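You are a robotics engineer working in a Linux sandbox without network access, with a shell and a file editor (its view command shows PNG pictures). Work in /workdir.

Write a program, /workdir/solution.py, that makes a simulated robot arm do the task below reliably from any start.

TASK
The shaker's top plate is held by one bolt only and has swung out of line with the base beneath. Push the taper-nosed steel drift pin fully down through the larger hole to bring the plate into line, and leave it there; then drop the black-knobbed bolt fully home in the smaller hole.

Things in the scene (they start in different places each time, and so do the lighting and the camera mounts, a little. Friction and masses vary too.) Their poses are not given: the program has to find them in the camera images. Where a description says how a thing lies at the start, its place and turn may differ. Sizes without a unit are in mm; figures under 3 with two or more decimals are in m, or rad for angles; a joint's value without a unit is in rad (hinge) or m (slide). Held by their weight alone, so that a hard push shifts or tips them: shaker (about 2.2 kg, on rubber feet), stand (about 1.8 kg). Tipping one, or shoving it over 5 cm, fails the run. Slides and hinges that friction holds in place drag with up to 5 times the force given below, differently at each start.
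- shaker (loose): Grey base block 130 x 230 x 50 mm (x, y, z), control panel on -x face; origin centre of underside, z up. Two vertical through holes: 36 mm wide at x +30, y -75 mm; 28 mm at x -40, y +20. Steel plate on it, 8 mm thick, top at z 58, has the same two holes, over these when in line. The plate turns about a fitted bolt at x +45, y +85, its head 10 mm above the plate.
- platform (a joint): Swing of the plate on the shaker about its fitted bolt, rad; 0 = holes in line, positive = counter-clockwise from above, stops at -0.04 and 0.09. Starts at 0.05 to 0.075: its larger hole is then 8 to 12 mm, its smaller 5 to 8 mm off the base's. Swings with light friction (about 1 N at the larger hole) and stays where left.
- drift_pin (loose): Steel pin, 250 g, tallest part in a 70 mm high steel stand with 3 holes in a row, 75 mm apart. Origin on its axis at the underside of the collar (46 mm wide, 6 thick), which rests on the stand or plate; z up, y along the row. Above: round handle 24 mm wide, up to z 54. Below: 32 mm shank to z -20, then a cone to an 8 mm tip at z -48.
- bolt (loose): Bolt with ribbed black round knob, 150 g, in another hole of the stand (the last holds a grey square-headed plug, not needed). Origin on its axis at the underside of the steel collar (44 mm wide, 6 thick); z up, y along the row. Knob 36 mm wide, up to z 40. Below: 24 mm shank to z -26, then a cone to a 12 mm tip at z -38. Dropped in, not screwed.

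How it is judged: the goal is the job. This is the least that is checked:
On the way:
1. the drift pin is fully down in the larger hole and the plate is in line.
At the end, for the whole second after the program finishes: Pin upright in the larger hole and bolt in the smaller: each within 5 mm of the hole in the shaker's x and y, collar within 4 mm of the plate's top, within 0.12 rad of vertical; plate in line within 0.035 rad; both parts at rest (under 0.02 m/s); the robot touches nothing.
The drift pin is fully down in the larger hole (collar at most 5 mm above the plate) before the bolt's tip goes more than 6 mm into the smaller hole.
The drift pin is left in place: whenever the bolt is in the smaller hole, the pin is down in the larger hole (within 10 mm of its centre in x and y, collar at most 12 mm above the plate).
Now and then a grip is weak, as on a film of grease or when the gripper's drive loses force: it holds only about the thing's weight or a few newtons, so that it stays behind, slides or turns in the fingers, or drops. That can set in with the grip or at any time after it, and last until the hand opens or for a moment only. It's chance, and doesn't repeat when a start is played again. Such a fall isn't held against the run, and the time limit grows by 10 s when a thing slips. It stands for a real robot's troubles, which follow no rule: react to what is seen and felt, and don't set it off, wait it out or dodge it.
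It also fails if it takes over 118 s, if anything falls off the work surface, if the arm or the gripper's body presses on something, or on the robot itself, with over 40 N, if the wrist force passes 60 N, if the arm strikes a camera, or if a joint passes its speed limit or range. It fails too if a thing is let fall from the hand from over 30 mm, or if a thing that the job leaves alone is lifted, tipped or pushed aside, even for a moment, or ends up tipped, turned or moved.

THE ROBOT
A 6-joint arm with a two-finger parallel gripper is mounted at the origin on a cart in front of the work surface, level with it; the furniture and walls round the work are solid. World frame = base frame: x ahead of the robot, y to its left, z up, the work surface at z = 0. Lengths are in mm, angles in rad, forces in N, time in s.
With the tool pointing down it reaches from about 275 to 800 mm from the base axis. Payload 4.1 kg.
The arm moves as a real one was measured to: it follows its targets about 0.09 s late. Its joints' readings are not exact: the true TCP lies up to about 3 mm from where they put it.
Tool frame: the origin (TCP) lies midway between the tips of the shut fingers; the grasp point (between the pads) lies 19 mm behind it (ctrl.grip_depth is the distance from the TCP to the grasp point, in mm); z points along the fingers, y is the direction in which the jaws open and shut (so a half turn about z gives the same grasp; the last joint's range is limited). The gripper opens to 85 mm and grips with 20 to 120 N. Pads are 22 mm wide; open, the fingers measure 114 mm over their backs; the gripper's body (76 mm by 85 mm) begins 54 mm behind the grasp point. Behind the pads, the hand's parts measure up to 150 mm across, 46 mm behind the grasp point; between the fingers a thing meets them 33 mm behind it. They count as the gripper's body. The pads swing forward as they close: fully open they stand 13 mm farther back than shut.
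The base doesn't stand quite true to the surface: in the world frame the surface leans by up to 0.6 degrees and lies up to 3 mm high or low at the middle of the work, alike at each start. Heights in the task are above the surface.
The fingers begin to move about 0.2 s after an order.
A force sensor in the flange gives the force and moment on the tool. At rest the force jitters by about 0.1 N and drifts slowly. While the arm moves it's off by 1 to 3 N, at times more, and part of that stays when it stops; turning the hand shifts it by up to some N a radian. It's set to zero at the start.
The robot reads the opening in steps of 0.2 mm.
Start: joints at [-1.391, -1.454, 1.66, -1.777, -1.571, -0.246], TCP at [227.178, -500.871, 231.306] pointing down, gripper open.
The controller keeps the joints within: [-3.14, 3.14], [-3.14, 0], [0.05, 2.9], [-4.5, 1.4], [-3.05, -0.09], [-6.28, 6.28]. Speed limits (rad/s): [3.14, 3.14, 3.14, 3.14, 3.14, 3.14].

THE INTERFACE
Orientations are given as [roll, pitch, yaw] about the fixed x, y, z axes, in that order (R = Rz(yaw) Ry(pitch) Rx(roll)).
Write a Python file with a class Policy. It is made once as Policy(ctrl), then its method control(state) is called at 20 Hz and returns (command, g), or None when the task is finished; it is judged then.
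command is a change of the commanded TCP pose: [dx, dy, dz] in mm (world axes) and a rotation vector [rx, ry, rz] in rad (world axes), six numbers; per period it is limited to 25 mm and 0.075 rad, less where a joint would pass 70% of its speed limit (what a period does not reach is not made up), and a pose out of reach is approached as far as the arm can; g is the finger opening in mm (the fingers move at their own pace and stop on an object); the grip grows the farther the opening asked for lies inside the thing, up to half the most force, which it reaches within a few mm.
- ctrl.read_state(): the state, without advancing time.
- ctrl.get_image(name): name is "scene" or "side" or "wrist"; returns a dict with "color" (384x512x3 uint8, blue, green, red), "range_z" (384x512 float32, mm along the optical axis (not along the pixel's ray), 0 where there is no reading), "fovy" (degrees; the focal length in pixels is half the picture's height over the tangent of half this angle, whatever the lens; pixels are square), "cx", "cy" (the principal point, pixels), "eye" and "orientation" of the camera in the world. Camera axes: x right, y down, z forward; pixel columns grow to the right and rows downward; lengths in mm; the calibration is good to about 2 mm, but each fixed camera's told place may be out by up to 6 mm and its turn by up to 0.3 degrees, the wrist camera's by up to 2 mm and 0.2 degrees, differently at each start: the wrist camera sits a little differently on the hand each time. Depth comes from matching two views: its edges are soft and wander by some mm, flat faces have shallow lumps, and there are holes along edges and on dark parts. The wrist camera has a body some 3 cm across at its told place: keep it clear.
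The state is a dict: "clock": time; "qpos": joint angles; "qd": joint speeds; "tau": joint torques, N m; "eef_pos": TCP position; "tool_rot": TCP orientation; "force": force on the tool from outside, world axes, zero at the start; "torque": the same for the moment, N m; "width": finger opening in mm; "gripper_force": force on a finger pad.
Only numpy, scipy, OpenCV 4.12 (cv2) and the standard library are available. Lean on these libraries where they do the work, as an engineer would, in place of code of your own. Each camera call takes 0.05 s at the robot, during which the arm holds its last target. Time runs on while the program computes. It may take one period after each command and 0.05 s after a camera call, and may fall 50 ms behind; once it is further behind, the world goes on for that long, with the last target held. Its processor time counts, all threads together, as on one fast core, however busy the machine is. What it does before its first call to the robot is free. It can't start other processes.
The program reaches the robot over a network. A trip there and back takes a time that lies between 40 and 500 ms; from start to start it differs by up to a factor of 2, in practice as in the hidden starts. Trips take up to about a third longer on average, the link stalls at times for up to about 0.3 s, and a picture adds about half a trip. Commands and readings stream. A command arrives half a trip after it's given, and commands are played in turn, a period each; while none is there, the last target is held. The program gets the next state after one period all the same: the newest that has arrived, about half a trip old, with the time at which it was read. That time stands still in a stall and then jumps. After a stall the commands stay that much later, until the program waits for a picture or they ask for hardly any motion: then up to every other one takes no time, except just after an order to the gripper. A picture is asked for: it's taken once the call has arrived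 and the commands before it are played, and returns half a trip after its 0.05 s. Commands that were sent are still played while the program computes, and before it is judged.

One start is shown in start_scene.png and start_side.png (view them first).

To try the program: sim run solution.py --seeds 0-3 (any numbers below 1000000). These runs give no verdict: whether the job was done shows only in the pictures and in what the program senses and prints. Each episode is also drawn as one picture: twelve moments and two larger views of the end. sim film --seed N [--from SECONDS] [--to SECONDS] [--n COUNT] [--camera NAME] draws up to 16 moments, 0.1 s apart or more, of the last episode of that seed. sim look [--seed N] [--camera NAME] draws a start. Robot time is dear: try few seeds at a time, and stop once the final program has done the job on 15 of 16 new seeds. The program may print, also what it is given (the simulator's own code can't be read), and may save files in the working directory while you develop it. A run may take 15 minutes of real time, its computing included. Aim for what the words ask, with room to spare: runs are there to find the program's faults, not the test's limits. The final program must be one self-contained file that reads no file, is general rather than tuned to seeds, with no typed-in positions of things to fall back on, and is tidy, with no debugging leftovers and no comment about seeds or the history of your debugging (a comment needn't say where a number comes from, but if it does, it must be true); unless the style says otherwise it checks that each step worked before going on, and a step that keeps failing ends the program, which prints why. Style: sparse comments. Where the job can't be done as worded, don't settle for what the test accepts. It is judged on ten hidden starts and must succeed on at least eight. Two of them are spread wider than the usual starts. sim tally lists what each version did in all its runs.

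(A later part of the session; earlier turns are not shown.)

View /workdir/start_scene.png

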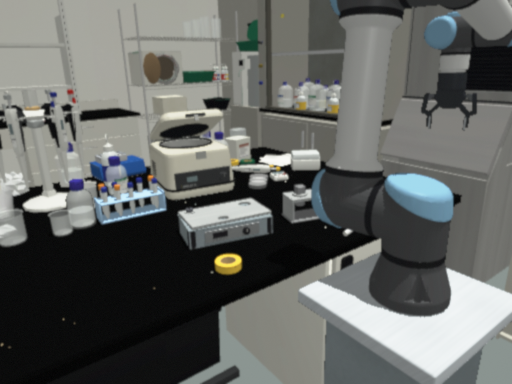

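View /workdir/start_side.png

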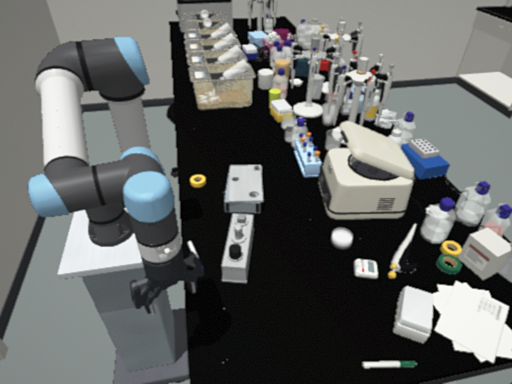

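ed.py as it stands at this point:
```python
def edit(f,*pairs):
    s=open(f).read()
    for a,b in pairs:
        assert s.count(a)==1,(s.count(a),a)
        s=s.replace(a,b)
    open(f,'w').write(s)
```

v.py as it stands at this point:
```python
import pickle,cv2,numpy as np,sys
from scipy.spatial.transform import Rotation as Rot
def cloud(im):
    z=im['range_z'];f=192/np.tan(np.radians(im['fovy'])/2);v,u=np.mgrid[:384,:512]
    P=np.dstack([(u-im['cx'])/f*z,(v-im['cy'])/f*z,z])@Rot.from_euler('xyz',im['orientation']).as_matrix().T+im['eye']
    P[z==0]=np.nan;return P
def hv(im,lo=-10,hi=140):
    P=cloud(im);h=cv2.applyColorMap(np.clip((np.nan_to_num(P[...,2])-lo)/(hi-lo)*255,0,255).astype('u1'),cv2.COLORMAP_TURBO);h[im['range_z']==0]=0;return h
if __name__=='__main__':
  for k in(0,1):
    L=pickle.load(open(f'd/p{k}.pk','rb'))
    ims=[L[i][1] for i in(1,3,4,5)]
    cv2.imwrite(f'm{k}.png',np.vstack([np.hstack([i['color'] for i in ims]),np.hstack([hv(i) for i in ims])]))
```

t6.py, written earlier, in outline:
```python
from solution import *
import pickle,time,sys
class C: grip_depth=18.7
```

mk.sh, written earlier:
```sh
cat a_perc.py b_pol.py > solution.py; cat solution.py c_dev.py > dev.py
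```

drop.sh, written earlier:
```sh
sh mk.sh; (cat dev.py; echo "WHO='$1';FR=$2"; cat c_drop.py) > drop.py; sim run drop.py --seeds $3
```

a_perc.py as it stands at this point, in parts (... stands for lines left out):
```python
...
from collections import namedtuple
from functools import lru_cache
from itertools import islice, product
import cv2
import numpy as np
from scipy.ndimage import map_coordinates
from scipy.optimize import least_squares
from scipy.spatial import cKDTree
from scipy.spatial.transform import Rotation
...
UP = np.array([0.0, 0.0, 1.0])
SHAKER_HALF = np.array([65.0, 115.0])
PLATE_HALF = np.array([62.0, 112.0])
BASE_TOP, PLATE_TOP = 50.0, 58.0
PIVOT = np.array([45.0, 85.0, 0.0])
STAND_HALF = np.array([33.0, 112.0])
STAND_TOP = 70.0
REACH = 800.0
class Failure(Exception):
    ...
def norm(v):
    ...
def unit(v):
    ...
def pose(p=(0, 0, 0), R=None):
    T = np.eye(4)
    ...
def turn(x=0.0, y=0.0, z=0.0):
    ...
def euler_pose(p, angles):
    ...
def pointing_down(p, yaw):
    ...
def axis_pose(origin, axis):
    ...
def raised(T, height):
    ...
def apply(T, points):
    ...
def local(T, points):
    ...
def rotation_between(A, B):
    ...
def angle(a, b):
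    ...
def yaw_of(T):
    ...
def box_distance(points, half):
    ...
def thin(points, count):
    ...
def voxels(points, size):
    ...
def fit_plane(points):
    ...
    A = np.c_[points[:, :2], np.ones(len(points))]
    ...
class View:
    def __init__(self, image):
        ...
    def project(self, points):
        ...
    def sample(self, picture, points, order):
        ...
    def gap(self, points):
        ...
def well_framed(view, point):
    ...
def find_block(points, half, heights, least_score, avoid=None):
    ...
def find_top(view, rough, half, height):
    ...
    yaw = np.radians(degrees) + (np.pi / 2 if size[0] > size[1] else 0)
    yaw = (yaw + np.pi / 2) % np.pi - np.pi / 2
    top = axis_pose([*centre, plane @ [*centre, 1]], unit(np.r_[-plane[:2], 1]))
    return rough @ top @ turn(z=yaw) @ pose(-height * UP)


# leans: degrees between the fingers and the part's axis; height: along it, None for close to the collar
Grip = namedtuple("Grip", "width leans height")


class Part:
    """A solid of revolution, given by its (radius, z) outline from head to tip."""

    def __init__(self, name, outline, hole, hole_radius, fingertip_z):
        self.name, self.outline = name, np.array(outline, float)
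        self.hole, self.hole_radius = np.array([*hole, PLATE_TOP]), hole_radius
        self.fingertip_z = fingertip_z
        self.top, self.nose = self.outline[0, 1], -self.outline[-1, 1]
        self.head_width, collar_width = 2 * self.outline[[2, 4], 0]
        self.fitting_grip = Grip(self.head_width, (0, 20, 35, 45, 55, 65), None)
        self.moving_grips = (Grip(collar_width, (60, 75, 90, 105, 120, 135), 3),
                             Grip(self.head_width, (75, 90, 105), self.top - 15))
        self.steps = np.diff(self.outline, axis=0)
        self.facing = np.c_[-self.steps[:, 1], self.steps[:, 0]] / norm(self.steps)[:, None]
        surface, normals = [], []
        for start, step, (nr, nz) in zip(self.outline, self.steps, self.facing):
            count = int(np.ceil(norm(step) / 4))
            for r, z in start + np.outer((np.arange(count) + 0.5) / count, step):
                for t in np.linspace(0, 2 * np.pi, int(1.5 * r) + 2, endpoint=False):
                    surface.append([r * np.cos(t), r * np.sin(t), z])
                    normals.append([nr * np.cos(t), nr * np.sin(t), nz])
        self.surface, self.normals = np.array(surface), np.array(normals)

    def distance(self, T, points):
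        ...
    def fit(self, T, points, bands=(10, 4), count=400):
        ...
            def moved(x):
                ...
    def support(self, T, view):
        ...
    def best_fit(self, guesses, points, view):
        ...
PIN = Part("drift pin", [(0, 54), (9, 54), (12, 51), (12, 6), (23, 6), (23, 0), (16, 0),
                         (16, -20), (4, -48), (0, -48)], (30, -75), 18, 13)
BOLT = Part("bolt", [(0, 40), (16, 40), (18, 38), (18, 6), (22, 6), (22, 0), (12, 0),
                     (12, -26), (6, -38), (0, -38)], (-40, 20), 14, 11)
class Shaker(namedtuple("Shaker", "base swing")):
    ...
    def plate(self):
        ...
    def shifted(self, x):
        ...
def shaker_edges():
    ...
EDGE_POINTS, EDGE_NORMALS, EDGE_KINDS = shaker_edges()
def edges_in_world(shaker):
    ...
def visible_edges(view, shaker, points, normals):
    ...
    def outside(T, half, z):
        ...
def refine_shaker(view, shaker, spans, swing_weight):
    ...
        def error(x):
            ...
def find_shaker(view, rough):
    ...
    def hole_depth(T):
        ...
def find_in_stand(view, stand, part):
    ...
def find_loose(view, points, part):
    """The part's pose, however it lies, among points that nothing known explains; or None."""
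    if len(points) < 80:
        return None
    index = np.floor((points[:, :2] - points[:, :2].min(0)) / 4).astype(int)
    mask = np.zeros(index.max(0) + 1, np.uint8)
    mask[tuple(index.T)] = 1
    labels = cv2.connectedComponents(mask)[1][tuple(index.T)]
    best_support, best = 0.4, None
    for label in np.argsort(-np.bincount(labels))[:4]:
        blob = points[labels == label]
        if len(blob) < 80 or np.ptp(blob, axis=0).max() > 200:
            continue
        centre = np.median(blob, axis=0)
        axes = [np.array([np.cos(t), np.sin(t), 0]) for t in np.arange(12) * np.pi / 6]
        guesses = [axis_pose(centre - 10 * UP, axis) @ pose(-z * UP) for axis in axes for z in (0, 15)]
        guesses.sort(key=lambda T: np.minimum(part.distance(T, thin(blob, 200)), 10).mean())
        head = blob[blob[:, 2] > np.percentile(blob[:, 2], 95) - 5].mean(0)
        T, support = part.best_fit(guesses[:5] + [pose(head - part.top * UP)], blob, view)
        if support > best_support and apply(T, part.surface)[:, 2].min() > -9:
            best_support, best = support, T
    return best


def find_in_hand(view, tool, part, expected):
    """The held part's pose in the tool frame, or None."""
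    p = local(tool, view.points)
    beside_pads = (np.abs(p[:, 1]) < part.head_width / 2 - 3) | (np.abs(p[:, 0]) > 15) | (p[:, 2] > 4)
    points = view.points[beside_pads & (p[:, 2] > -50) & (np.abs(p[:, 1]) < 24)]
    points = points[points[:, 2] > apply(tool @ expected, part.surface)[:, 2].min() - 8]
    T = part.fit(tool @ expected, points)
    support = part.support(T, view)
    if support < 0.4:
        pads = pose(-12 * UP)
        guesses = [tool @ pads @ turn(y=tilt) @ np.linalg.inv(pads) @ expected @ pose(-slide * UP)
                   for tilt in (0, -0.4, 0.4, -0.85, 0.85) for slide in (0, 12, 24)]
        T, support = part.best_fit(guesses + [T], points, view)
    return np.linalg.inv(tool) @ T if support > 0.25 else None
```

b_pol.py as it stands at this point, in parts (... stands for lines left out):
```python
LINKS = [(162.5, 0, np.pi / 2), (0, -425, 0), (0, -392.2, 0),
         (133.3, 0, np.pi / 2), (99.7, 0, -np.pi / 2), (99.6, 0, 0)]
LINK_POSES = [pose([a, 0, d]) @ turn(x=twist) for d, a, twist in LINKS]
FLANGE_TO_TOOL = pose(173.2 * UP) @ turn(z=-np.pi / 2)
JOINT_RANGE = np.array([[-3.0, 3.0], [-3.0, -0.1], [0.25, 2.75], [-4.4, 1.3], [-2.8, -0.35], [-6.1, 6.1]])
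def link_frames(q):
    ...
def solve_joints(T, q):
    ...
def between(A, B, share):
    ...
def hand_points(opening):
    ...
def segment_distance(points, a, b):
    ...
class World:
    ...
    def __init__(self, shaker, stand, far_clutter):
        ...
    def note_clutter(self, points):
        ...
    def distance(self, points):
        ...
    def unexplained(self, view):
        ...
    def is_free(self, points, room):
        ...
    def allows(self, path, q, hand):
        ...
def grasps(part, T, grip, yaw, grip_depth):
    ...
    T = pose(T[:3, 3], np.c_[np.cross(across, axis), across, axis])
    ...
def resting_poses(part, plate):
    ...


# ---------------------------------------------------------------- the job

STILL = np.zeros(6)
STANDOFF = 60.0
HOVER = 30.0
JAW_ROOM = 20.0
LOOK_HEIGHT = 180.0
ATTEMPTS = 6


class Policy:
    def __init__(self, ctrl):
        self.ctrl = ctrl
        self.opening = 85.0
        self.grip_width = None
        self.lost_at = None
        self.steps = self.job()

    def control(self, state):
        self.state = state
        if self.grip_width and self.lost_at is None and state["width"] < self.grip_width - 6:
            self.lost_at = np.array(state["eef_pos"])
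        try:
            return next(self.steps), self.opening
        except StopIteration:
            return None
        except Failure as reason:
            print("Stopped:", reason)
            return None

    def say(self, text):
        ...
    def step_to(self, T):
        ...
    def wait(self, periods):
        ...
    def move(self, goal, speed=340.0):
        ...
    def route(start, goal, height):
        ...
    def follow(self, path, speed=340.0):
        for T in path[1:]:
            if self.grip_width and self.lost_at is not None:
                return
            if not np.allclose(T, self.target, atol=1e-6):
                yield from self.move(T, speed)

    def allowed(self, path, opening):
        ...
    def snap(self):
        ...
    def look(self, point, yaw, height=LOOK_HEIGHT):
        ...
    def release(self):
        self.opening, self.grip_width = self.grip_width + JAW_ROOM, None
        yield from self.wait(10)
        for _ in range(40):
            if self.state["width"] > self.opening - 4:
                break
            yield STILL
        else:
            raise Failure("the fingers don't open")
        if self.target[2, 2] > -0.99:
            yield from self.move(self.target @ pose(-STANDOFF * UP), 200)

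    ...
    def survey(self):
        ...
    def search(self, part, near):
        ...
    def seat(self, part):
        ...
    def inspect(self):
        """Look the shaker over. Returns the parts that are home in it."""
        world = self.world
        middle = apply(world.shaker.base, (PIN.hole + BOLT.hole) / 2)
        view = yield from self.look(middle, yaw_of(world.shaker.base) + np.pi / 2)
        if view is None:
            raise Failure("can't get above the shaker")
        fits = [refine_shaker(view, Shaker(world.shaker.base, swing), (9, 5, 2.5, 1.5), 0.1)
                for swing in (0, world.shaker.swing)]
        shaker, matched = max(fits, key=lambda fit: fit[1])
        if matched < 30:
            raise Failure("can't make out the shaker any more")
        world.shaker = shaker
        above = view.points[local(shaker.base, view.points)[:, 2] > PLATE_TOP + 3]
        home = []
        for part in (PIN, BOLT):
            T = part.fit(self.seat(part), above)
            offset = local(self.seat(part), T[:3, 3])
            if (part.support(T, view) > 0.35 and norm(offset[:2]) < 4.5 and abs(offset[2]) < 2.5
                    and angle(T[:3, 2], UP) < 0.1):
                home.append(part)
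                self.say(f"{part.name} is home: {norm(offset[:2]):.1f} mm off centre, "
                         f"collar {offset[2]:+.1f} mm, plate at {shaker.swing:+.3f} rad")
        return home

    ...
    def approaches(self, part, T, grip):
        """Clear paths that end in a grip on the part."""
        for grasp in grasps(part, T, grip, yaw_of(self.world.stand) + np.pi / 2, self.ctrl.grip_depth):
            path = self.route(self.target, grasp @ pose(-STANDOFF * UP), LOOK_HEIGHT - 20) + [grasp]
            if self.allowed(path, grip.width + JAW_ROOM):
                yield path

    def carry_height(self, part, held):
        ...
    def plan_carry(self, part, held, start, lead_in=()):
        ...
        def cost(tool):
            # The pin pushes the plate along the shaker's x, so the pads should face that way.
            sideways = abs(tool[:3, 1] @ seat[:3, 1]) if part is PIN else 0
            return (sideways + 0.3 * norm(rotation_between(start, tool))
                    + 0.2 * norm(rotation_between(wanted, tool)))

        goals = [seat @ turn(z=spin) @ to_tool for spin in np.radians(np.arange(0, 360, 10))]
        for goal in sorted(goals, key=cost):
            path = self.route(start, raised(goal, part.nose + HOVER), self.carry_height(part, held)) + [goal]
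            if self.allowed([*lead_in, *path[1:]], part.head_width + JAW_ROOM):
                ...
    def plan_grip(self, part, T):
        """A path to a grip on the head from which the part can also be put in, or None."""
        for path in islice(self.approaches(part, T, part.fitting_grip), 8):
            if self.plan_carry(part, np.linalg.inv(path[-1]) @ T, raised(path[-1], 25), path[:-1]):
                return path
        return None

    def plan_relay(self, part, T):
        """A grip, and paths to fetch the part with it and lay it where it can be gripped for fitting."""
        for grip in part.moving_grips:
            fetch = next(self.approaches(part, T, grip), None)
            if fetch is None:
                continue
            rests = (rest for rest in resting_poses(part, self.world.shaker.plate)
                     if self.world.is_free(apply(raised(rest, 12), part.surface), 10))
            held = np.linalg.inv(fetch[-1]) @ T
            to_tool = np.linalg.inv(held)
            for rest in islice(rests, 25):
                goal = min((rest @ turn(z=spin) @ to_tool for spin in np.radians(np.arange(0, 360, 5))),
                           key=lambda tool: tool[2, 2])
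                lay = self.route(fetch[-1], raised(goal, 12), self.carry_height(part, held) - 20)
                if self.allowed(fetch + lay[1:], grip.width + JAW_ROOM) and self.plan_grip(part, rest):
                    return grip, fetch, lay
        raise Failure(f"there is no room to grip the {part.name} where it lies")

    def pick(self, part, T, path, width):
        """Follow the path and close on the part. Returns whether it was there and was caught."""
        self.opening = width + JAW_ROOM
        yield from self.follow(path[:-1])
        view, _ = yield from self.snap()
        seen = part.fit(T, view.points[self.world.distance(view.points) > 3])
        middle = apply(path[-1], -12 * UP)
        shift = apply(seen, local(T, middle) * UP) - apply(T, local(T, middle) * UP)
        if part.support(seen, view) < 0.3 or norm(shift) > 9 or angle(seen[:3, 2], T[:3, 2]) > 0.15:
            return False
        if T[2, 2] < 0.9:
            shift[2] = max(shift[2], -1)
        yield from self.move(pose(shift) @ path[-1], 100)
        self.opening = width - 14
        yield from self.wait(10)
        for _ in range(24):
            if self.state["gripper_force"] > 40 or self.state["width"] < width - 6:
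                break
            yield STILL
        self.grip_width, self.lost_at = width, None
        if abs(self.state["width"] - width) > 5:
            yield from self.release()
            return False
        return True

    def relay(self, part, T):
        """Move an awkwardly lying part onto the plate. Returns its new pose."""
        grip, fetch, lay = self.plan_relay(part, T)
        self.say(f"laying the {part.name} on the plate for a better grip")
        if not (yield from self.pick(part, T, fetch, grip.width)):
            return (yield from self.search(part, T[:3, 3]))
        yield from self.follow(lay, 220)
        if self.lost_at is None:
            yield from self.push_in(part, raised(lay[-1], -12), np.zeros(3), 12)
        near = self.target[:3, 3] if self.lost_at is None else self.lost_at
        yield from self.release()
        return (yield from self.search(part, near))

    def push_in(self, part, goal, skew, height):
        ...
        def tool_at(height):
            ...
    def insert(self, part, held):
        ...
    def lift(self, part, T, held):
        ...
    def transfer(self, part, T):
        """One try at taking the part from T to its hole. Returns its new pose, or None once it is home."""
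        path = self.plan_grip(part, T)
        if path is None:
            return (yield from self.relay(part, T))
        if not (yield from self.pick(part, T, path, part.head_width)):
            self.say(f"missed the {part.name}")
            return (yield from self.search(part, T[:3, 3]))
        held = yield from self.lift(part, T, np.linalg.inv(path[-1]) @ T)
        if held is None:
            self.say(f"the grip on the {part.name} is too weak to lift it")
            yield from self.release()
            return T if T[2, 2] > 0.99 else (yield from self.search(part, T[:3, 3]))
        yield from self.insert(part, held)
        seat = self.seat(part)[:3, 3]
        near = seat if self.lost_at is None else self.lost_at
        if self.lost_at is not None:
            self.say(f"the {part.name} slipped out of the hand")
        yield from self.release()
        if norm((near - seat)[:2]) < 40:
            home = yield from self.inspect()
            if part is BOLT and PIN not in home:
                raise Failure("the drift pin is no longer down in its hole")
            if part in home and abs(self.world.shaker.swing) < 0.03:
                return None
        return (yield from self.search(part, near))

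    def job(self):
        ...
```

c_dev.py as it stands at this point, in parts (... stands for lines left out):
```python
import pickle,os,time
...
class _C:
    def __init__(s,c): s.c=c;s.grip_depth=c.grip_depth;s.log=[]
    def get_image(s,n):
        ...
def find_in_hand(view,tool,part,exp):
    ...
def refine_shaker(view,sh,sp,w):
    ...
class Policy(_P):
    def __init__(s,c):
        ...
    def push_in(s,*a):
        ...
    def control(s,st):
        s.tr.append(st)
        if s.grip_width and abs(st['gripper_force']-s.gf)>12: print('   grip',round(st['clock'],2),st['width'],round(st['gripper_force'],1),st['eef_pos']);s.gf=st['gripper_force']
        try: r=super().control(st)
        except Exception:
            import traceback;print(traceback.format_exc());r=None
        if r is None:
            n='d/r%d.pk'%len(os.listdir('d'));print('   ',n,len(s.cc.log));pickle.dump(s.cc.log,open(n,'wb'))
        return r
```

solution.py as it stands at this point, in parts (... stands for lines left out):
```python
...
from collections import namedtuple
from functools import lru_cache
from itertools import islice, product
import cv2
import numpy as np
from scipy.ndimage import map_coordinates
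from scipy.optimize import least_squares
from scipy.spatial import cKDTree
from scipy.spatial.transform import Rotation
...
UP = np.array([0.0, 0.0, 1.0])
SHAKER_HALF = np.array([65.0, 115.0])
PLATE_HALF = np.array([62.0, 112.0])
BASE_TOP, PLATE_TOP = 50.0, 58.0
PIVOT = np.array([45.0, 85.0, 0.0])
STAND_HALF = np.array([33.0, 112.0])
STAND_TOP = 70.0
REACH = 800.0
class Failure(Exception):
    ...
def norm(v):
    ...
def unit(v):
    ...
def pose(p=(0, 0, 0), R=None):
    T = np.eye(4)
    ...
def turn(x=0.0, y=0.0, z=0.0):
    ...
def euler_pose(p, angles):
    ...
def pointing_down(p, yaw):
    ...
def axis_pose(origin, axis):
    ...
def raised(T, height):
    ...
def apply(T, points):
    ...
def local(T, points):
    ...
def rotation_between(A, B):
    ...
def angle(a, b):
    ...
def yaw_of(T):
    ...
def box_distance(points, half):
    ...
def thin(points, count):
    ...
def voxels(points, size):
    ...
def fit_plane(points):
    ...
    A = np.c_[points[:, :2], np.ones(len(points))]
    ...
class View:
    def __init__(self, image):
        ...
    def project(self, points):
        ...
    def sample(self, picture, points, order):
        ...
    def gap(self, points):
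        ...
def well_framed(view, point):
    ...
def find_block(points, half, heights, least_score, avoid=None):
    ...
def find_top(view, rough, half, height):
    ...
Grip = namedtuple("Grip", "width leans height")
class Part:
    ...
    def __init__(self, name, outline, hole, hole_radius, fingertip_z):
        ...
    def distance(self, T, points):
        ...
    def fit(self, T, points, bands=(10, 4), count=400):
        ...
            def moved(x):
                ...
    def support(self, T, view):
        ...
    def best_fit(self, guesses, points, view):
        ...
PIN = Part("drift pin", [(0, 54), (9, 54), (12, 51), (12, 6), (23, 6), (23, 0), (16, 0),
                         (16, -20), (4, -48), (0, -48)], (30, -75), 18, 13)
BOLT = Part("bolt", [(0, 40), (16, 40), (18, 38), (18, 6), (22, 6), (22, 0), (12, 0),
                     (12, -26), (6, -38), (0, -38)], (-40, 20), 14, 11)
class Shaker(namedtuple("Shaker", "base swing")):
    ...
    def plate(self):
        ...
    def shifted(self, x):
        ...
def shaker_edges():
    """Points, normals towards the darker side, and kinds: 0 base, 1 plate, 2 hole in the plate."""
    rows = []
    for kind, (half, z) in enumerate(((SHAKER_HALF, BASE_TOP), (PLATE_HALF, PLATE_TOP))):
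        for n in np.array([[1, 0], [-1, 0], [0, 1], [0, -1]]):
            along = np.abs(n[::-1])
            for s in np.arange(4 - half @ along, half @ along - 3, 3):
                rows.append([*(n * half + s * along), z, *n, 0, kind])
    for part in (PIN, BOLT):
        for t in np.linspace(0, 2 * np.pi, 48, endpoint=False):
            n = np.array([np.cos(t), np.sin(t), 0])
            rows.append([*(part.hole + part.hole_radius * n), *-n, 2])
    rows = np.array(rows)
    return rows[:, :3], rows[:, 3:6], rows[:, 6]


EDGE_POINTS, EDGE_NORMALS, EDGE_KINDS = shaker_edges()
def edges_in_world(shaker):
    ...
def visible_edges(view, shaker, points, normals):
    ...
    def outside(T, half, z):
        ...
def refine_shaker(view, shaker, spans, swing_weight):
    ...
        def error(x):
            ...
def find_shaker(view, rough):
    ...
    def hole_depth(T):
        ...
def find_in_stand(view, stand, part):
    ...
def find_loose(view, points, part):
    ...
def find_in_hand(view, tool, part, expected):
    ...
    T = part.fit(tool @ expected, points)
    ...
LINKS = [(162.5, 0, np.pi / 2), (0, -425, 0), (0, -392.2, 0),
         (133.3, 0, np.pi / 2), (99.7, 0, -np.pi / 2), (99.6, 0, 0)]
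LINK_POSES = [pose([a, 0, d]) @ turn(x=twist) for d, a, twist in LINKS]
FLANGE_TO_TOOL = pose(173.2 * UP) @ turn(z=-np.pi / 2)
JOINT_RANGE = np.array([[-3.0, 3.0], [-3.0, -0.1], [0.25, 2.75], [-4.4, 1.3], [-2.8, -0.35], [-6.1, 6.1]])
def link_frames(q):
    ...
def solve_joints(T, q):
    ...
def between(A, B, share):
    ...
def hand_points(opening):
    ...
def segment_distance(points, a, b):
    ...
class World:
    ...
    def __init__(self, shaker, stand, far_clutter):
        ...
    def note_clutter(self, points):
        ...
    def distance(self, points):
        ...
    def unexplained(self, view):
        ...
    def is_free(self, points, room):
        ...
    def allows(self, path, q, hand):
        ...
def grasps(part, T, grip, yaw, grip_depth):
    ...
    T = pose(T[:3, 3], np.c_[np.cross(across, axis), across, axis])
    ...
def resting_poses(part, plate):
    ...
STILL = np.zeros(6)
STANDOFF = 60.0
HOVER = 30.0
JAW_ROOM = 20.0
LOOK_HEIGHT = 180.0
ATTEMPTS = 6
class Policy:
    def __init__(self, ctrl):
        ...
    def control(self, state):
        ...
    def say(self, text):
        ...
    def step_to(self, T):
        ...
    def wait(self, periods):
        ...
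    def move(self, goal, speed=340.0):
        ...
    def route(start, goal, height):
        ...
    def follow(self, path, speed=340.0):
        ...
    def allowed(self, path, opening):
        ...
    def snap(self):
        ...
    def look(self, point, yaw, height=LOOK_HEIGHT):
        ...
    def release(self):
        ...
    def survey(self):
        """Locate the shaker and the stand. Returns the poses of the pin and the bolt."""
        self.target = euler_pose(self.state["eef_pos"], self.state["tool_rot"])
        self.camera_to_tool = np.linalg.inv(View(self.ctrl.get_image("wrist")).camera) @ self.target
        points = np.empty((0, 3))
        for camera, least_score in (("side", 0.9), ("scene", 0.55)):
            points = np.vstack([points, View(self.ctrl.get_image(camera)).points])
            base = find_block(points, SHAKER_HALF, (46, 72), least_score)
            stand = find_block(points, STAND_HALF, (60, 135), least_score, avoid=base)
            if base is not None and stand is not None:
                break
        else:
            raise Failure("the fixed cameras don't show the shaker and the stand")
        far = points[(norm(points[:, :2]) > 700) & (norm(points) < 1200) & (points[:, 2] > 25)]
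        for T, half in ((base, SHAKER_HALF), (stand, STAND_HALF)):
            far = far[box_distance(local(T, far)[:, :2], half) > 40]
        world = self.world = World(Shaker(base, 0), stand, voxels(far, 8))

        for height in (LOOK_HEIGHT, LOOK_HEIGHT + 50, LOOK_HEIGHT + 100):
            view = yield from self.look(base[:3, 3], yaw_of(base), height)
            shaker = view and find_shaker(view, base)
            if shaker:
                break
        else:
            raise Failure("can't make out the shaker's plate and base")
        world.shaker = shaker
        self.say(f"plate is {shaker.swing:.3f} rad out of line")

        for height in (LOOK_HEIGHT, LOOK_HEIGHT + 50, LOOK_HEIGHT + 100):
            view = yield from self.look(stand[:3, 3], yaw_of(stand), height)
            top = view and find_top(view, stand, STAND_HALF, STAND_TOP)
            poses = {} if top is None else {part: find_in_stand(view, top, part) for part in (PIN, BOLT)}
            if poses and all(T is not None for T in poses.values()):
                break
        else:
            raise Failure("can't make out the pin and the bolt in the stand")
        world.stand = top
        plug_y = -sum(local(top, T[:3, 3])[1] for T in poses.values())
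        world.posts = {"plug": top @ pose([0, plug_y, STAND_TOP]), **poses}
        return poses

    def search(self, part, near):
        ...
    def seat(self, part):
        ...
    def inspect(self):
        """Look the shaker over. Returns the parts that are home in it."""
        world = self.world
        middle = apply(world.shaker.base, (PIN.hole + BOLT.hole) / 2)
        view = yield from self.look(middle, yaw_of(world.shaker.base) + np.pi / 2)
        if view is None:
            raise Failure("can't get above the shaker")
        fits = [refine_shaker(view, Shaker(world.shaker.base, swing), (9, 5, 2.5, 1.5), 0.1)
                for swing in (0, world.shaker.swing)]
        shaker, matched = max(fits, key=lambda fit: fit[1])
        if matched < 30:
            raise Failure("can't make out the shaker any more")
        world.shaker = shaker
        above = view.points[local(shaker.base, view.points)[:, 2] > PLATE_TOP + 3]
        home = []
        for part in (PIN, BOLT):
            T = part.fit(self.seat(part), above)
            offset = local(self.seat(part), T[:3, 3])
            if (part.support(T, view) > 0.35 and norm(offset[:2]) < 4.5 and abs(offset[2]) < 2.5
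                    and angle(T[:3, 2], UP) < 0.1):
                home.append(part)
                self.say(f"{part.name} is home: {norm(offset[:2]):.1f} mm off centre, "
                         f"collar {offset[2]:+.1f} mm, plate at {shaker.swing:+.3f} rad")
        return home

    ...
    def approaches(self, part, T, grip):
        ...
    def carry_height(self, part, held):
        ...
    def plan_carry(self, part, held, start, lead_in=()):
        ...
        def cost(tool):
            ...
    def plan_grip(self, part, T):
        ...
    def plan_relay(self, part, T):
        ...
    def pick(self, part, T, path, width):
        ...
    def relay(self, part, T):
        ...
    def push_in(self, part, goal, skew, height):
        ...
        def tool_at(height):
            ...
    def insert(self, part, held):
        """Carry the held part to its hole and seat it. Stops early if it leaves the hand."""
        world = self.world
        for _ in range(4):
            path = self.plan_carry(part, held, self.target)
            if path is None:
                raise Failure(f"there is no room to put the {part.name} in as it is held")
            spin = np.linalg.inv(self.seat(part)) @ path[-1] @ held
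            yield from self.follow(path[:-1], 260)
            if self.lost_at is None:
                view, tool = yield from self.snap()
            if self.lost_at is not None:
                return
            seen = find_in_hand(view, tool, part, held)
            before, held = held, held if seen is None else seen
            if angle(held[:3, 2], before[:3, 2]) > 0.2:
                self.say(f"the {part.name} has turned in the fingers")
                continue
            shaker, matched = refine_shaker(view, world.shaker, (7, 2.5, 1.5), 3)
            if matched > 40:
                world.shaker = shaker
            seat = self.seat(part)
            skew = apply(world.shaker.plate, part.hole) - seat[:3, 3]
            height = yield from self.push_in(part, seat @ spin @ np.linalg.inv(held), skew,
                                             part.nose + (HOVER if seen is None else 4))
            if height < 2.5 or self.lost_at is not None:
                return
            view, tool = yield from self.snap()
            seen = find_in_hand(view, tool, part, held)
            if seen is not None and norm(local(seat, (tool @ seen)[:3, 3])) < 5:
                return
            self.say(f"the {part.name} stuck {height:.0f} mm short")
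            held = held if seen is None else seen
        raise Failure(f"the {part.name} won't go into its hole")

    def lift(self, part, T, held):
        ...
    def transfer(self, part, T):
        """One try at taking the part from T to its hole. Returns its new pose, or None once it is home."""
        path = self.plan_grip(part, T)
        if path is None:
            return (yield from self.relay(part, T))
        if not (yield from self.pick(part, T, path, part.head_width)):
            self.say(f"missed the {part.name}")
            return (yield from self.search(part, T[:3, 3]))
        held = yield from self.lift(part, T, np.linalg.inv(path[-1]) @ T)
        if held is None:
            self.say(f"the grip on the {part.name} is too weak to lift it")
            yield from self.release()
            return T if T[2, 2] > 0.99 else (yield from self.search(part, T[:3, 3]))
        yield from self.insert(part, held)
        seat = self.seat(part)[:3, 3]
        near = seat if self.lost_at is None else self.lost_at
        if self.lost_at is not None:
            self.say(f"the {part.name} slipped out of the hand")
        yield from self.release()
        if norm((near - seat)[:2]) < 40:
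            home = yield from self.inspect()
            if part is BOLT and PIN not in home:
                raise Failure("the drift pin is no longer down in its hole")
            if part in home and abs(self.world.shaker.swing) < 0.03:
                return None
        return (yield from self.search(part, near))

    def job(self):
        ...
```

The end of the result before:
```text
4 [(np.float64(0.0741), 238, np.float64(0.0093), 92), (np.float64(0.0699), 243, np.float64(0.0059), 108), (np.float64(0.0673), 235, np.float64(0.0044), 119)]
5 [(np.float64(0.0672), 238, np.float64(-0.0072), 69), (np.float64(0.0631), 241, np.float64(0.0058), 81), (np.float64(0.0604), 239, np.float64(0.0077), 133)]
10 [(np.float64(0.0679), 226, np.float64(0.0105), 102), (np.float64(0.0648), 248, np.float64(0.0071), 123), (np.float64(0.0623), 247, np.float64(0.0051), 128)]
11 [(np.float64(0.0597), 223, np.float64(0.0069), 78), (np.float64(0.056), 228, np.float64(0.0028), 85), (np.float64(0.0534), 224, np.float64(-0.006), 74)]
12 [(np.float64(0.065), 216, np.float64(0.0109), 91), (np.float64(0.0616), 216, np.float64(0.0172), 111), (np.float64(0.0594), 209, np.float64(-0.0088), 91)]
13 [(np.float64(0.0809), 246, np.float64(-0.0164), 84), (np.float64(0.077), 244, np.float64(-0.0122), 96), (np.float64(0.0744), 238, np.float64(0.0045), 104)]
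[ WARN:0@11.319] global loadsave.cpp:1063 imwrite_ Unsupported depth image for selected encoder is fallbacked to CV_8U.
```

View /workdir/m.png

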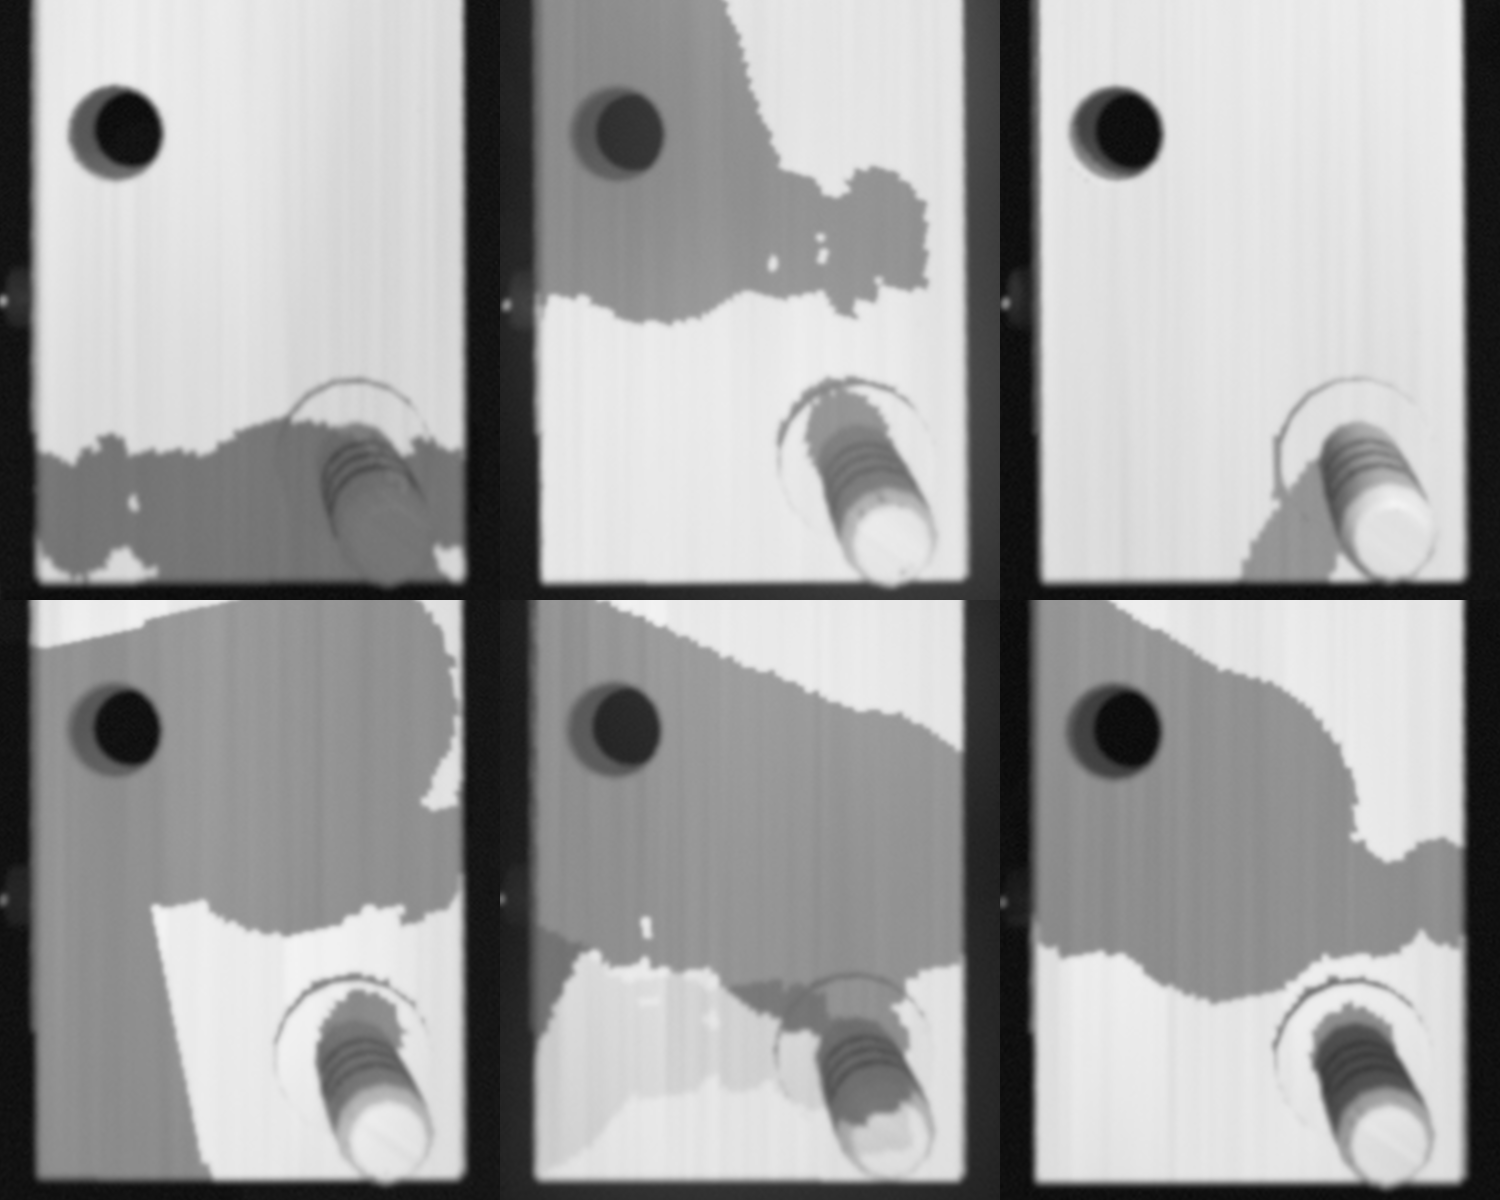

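```bash
cd /workdir; python3 - <<'E'
from ed import edit
edit('a_perc.py',("    return rows[:, :3], rows[:, 3:6], rows[:, 6]","    bleed = 0.4  # bright faces look a little larger than they are\n    return rows[:, :3] + bleed * rows[:, 3:6], rows[:, 3:6], rows[:, 6]"))
edit('b_pol.py',
("Returns the parts that are home in it.","Returns the parts that are home in it, none unless the plate is in line."),
("""        world.shaker = shaker
        above =""","""        world.shaker, swing = shaker, shaker.swing
        if abs(swing) > 0.028:
            return []
        # In line, the plate hides the base and is the better guide to the holes.
        shaker = world.shaker = Shaker(shaker.plate, 0)
        above ="""),
("plate at {shaker.swing:+.3f} rad","plate at {swing:+.3f} rad"),
("if part in home and abs(self.world.shaker.swing) < 0.03:","if part in home:"),
("(7, 2.5, 1.5), 3)","(7, 2.5, 1.5), 3 if part is PIN else 300)"),
("the drift pin is no longer down in its hole","the drift pin no longer holds the plate in line"),
)
E
sh mk.sh; awk 'length>112' solution.py; python3 -m pyflakes solution.py; sh drop.sh 'drift pin' 0.15 20;  sh drop.sh 'drift pin' 0.9 21; sh drop.sh bolt 0.1 22; sh drop.sh bolt 0.8 23
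```

```text
seed 20: ran (21.69 s, 1.59 s of it while the program computed)
  peaks (forces smoothed over 0.04 s; joint_speed as a share of its limit): {'wrist_N': 5.47, 'joint_speed': 0.4}
  printed:
       shaker d [ 2.5  -0.54  0.07] 0.0542 240
      3.9 s  plate is 0.054 rad out of line
       grip 11.81 22.610000000000003 58.7 [604.9   27.59  86.19]
       inhand (array([-0.38, -1.47, 13.55]), array([ 0.02,  0.01, -1.  ]), 'exp', array([-0.,  0., 13.]), np.float64(0.6))
       grip 15.42 27.71 0.0 [578.18 -58.81 202.37]
     16.3 s  the drift pin slipped out of the hand
     19.2 s  found the drift pin, 1.81 rad from upright
    Stopped: there is no room to grip the drift pin where it lies
        d/r14.pk 7
seed 20 drawn, picture: /workdir/pics/film_15_20.png
1 run
seed 21: ran (54.33 s, 1.03 s of it while the program computed)
  peaks (forces smoothed over 0.04 s; joint_speed as a share of its limit): {'wrist_N': 19.24, 'joint_speed': 0.34}
  printed:
       shaker d [ 0.27 -0.22  0.05] 0.0693 243
      5.1 s  plate is 0.069 rad out of line
       grip 12.62 22.610000000000003 58.5 [ 498.42 -178.56   85.16]
       grip 12.85 23.46 22.5 [ 498.36 -178.55   85.11]
       grip 13.22 23.630000000000003 6.3 [ 497.93 -178.38   94.53]
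     14.4 s  the grip on the drift pin is too weak to lift it
       grip 18.8 22.610000000000003 58.6 [ 497.39 -179.65   85.15]
       grip 18.9 22.950000000000003 45.2 [ 497.37 -179.65   85.14]
       grip 18.95 23.46 15.1 [ 497.33 -179.63   85.05]
       grip 19.7 15.3 0.4 [ 496.58 -179.55  125.74]
     20.5 s  the grip on the drift pin is too weak to lift it
       grip 24.71 22.610000000000003 58.6 [ 496.92 -179.26   85.18]
       inhand (array([ 0.26, -1.2 , 13.55]), array([-0.01,  0.  , -1.  ]), 'exp', array([-0., -0., 13.]), np.float64(0.52))
       grip 28.43 23.12 29.9 [520.3  -12.03 201.38]
       grip 28.48 27.71 0.0 [520.96  -8.05 201.49]
     29.5 s  the drift pin slipped out of the hand
       shaker d [-2.18  0.92  0.04] 0.0166 143
       shaker d [0.   0.   0.05] 0.0693 0
     32.0 s  drift pin is home: 1.8 mm off centre, collar -0.2 mm, plate at +0.017 rad
       grip 36.27 34.34 59.1 [ 476.08 -249.98   82.97]
       inhand (array([ 0.38, -1.59, 11.64]), array([ 0.  ,  0.02, -1.  ]), 'exp', array([ 0.,  0., 11.]), np.float64(0.54))
       inhand (array([ 0.28, -1.17, 11.67]), array([ 0.01,  0.01, -1.  ]), 'exp', array([ 0.38, -1.59, 11.64]), np.float64(0.58))
       shaker d [ 0.25  0.58 -0.15] 0.0 106
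       push 42.0 49.8 h -0.84 side 1.6 z 9.1
       shaker d [-0.48 -0.64  0.18] 0.0016 39
       shaker d [-0.48 -0.64  0.18] 0.0016 39
     52.7 s  drift pin is home: 1.9 mm off centre, collar -0.2 mm, plate at +0.002 rad
     52.7 s  bolt is home: 0.4 mm off centre, collar -0.3 mm, plate at +0.002 rad
     52.7 s  done
        d/r15.pk 16
seed 21 drawn, picture: /workdir/pics/film_16_21.png
1 run
seed 22: ran (68.55 s, 3.05 s of it while the program computed)
  peaks (forces smoothed over 0.04 s; joint_speed as a share of its limit): {'wrist_N': 11.59, 'joint_speed': 0.46}
  printed:
       shaker d [1.65 0.02 0.04] 0.0653 247
      4.0 s  plate is 0.065 rad out of line
       grip 11.81 22.610000000000003 58.5 [520.56 124.36  84.21]
       inhand (array([ 0.37, -0.59, 13.59]), array([-0.02, -0.  , -1.  ]), 'exp', array([-0., -0., 13.]), np.float64(0.52))
       inhand (array([ 0.47, -0.24, 13.54]), array([-0.02, -0.01, -1.  ]), 'exp', array([ 0.37, -0.59, 13.59]), np.float64(0.48))
       shaker d [-1.35 -1.31 -0.08] 0.064 171
       push 18.2 28.8 h -0.47 side 8.0 z 10.3
       shaker d [0.18 0.22 0.14] -0.0072 94
       shaker d [-0.31  0.96  0.12] 0.0046 116
     31.7 s  drift pin is home: 0.7 mm off centre, collar -0.4 mm, plate at +0.005 rad
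       inhand (array([-0.11, -0.83, 11.69]), array([-0.,  0., -1.]), 'exp', array([ 0.,  0., 11.]), np.float64(0.47))
       grip 40.04 36.720000000000006 0.0 [499.23  -0.83 188.47]
     40.7 s  the bolt slipped out of the hand
    Stopped: can't find the bolt
        d/r16.pk 19
seed 22 drawn, picture: /workdir/pics/film_17_22.png
1 run
seed 23: ran (98.48 s, 2.03 s of it while the program computed)
  peaks (forces smoothed over 0.04 s; joint_speed as a share of its limit): {'wrist_N': 14.85, 'joint_speed': 0.46}
  printed:
       shaker d [1.13 0.21 0.04] 0.0708 257
      6.5 s  plate is 0.071 rad out of line
       grip 15.83 22.610000000000003 59.0 [ 484.98 -265.07   86.16]
       inhand (array([ 0.07, -1.21, 13.7 ]), array([ 0.  ,  0.01, -1.  ]), 'exp', array([-0.,  0., 13.]), np.float64(0.6))
       inhand (array([ 0.12, -0.71, 13.58]), array([-0.  , -0.01, -1.  ]), 'exp', array([ 0.07, -1.21, 13.7 ]), np.float64(0.53))
       shaker d [-0.75 -1.06 -0.05] 0.0693 189
       push 22.9 34.0 h -0.54 side 4.2 z 12.9
       shaker d [-0.05 -0.19  0.14] -0.0046 97
       shaker d [-0.07 -0.24  0.12] -0.0049 79
     37.1 s  drift pin is home: 1.2 mm off centre, collar -0.2 mm, plate at -0.005 rad
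       inhand (array([ 0.26, -1.04, 11.55]), array([-0.01,  0.02, -1.  ]), 'exp', array([-0.,  0., 11.]), np.float64(0.63))
       grip 48.26 39.269999999999996 0.0 [440.06 262.96 190.58]
     49.0 s  the bolt slipped out of the hand
       shaker d [0.24 0.39 0.01] 0.0027 100
       shaker d [0.24 0.39 0.01] 0.0027 100
     52.1 s  drift pin is home: 0.4 mm off centre, collar -0.2 mm, plate at +0.003 rad
     55.7 s  found the bolt, 1.69 rad from upright
     55.7 s  laying the bolt on the plate for a better grip
       grip 61.12 41.31 59.9 [367.58 415.05   6.12]
       push 64.5 68.5 h -0.66 side 4.9 z 15.2
     71.8 s  found the bolt, 1.69 rad from upright
       inhand (array([22.59, -0.64,  3.66]), array([-0.82, -0.01, -0.58]), 'exp', array([22.5 , -0.  ,  2.75]), np.float64(0.79))
       inhand (array([22.99, -0.65,  3.72]), array([-0.82, -0.  , -0.57]), 'exp', array([22.59, -0.64,  3.66]), np.float64(0.75))
       shaker d [-0.99  2.12 -1.35] -0.0 72
       push 82.7 92.4 h -0.58 side 2.2 z 11.3
       shaker d [-0.23 -2.72  1.35] -0.0083 45
       shaker d [-0.23 -2.72  1.35] -0.0083 45
     96.7 s  drift pin is home: 2.0 mm off centre, collar -0.2 mm, plate at -0.008 rad
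     96.7 s  bolt is home: 2.2 mm off centre, collar -0.4 mm, plate at -0.008 rad
     96.7 s  done
        d/r17.pk 19
seed 23 drawn, picture: /workdir/pics/film_18_23.png
1 run
```

```bash
cd /workdir; python3 -c "
from v import *
a=pickle.load(open('d/r14.pk','rb'));b=pickle.load(open('d/r16.pk','rb'))
ims=[a[6][1]]+[b[i][1] for i in(10,11,12)]
cv2.imwrite('m.png',np.vstack([np.hstack([i['color'] for i in ims]),np.hstack([hv(i,0,140) for i in ims])]))"
```

View /workdir/m.png

View /workdir/pics/film_17_22.png

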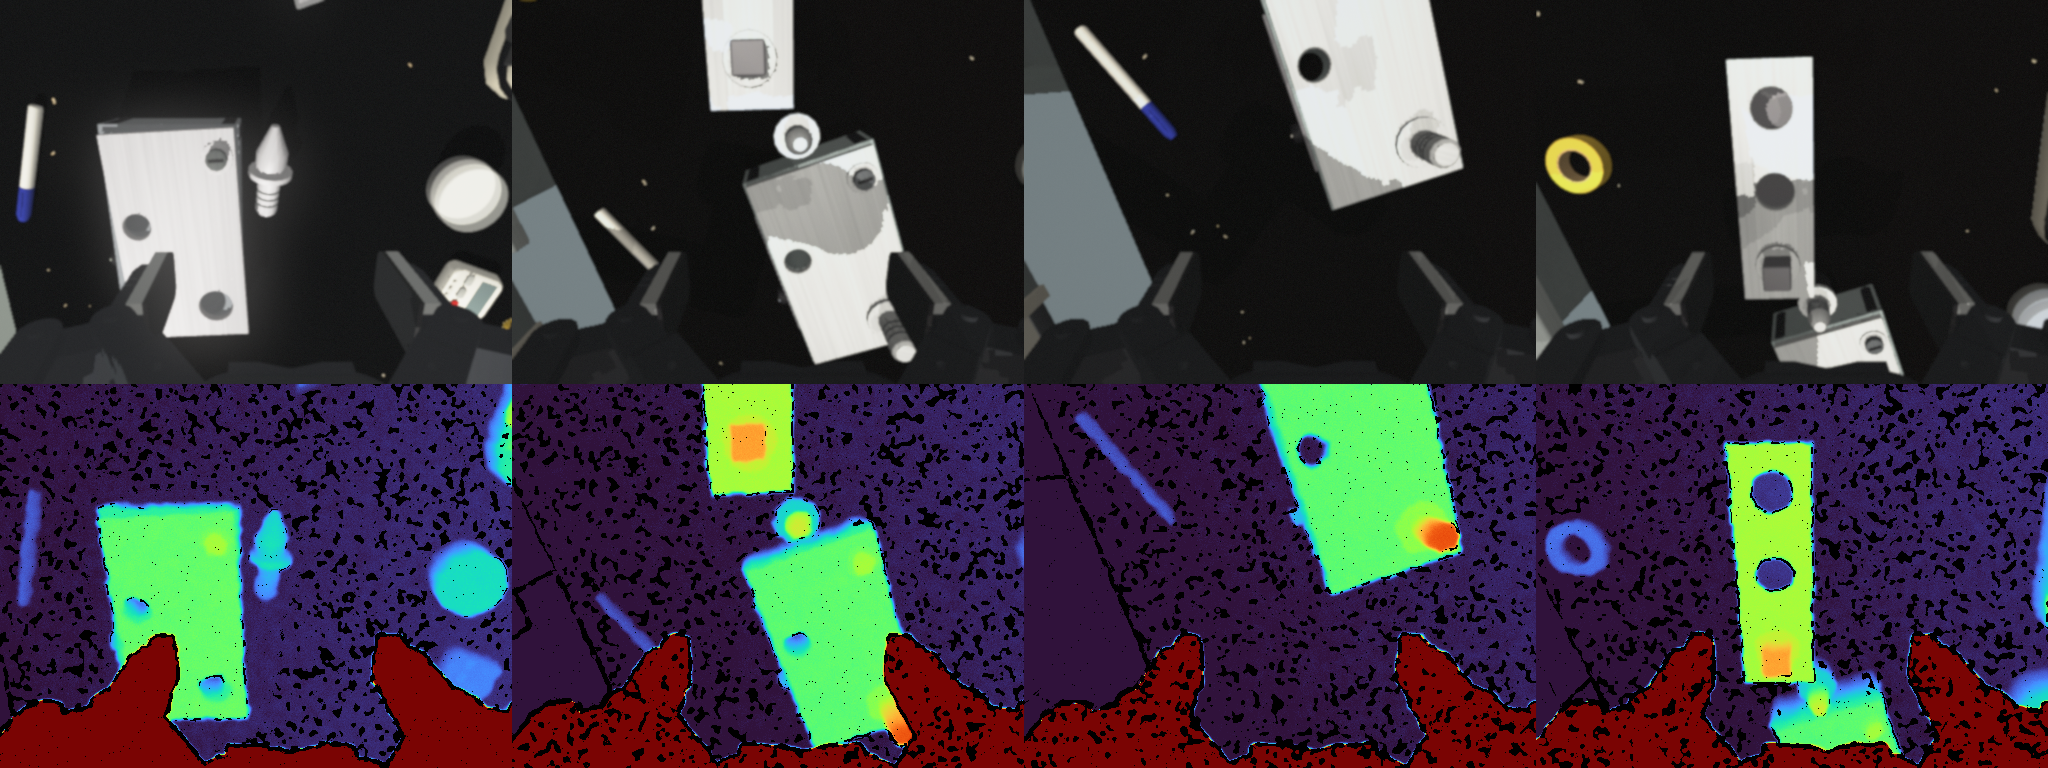

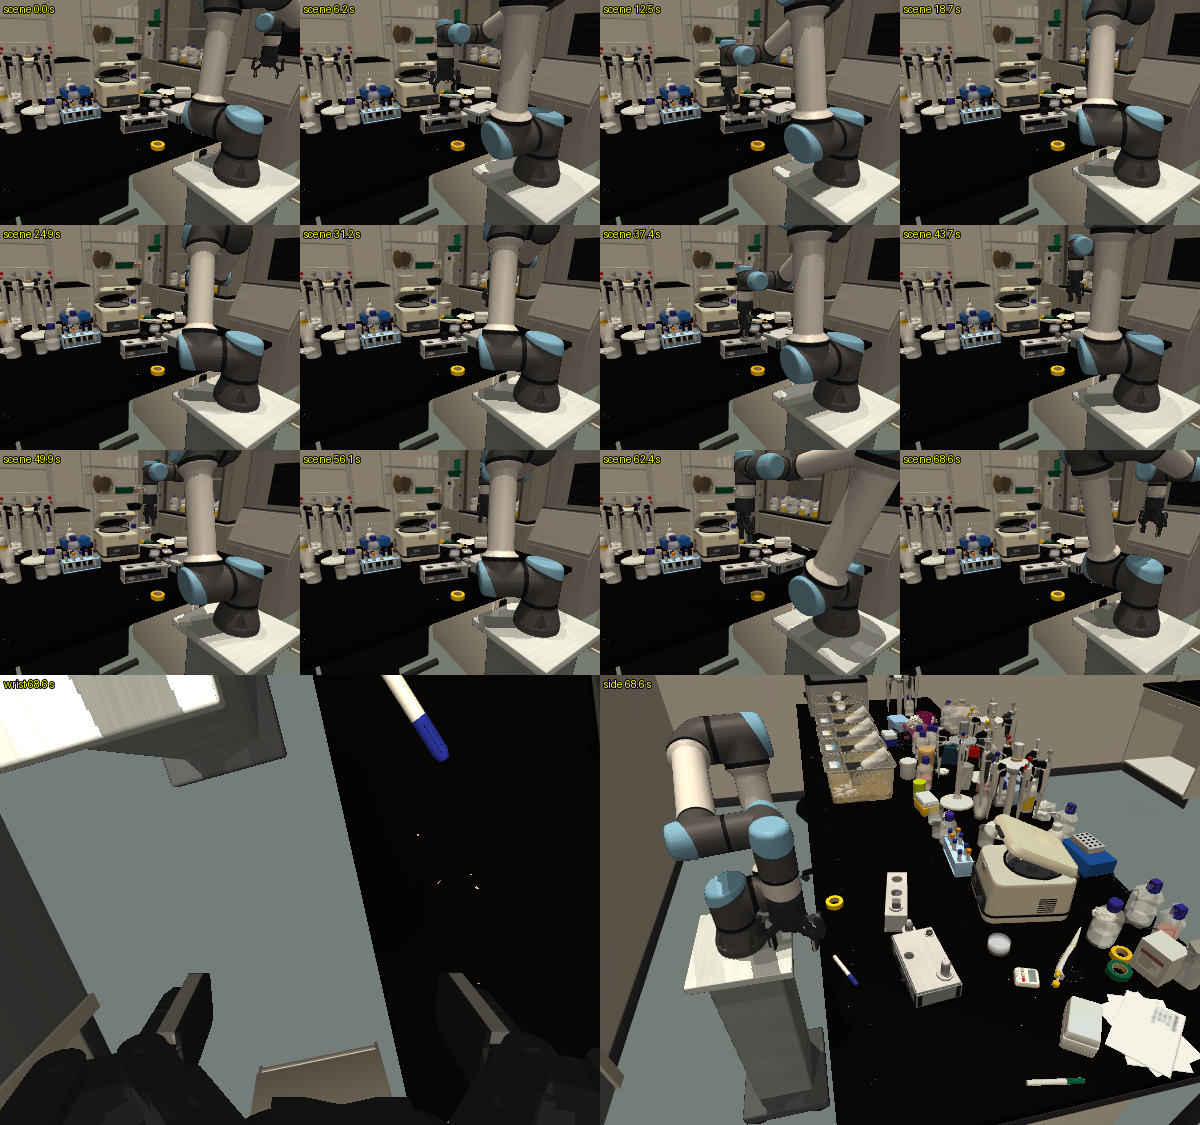

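```bash
cd /workdir; python3 - <<'E'
from ed import edit
edit('a_perc.py',
("""        self.head_width, collar_width = 2 * self.outline[[2, 4], 0]
        self.fitting_grip = Grip(self.head_width, (0, 20, 35, 45, 55, 65), None)
        self.moving_grips = (Grip(collar_width, (60, 75, 90, 105, 120, 135), 3),
                             Grip(self.head_width, (75, 90, 105), self.top - 15))
""","""        head, collar, shank = 2 * self.outline[[2, 4, 6], 0]
        self.grip = Grip(head, head + 20, (0, 20, 35, 45, 55, 65), None)
        places = ((collar, (60, 75, 90, 105, 120, 135), 3), (head, (75, 90, 105), self.top - 15),
                  (shank, (90, 105), -15), (shank, (135, 150), -22))
        self.moving_grips = [Grip(width, width + room, leans, height)
                             for room in (20, 11) for width, leans, height in places]
"""),
('"width leans height"','"width opening leans height"'),
("part.head_width / 2","part.grip.width / 2"),
("""        head = blob[blob[:, 2] > np.percentile(blob[:, 2], 95) - 5].mean(0)
        T, support = part.best_fit(guesses[:5] + [pose(head - part.top * UP)], blob, view)""",
"""        peak = blob[blob[:, 2] > np.percentile(blob[:, 2], 95) - 5].mean(0)
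        on_end = [pose(peak - part.top * UP), pose(peak - part.nose * UP) @ turn(x=np.pi)]
        T, support = part.best_fit(guesses[:5] + on_end, blob, view)"""))
edit('b_pol.py',
("JAW_ROOM = 20.0\n",""),
("        self.grip_width = None\n","        self.grip = None\n"),
("""if self.grip_width and self.lost_at is None and state["width"] < self.grip_width - 6:""","""if self.grip and self.lost_at is None and state["width"] < self.grip.width - 6:"""),
("if self.grip_width and self.lost_at is not None","if self.grip and self.lost_at is not None"),
("self.opening, self.grip_width = self.grip_width + JAW_ROOM, None","self.opening, self.grip = self.grip.opening, None"),
("self.allowed(path, grip.width + JAW_ROOM)","self.allowed(path, grip.opening)"),
("part.head_width + JAW_ROOM","part.grip.opening"),
("part.fitting_grip","part.grip"),
("lay[1:], grip.width + JAW_ROOM)","lay[1:], grip.opening)"),
("def pick(self, part, T, path, width):","def pick(self, part, T, path, grip):"),
("self.opening = width + JAW_ROOM","self.opening = grip.opening"),
("self.opening = width - 14","self.opening = grip.width - 14"),
("""self.state["width"] < width - 6""","""self.state["width"] < grip.width - 6"""),
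("self.grip_width, self.lost_at = width, None","self.grip, self.lost_at = grip, None"),
("""abs(self.state["width"] - width)""","""abs(self.state["width"] - grip.width)"""),
("fetch, grip.width)","fetch, grip)"),("path, part.head_width)","path, part.grip)"),
("if matched < 30:","if matched < 20:"),
)
edit('c_dev.py',("s.grip_width","s.grip"))
E
sh mk.sh; cat > t8.py <<'E'
from t6 import *
for f,i,part in(('d/r14.pk',6,PIN),('d/r16.pk',10,BOLT)):
    P,ps,plug=build(f);W=P.world;L=pickle.load(open(f,'rb'))
    if part is BOLT: W.shaker=refine_shaker(View(L[7][1]),Shaker(W.shaker.base,0),(9,5,2.5,1.5),300)[0]
    W.posts={'plug':plug,'o':ps[BOLT] if part is PIN else P.seat(PIN)}
    v=View(L[i][1]);pts=W.unexplained(v);T=find_loose(v,pts,part);print(T[:3,2:].T,part.support(T,v))
    W.note_clutter(pts[part.distance(T,pts)>10]);st=L[i][2];P.state=st;P.target=euler_pose(st['eef_pos'],st['tool_rot'])
    print([len(list(islice(P.approaches(part,T,g),1))) for g in part.moving_grips])
    t=time.time()
    try: g,a,b=P.plan_relay(part,T);print(g,a[-1],b[-1],time.time()-t)
    except Failure as e: print(e,time.time()-t)
E
export OMP_NUM_THREADS=1; python3 t8.py; python3 t6.py d/r4.pk d/r5.pk d/r7.pk | grep pk
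```

```text
[[  -0.06   -0.97   -0.24]
 [ 560.65 -178.02   25.49]] 0.4724137931034483
[0, 0, 0, 0, 0, 0, 0, 0]
there is no room to grip the drift pin where it lies 1.976383924484253
d/r4.pk drift pin 13 0 [0.31 0.38 0.44 0.96 2.3 ]
d/r4.pk bolt 12 1 [0.16 0.42 0.72 0.97 2.11]
d/r5.pk drift pin 11 0 [0.34 0.85 1.15 1.5  1.64]
d/r5.pk bolt 5 0 [0.14 0.19 0.39 0.69 2.37]
d/r7.pk drift pin 11 1 [0.14 0.37 0.79 0.95 1.9 ]
d/r7.pk bolt 13 1 [0.35 0.41 1.08 1.48 2.59]
Traceback (most recent call last):
  File "/workdir/t8.py", line 6, in <module>
    v=View(L[i][1]);pts=W.unexplained(v);T=find_loose(v,pts,part);print(T[:3,2:].T,part.support(T,v))
                                                                        ~^^^^^^^
TypeError: 'NoneType' object is not subscriptable
```

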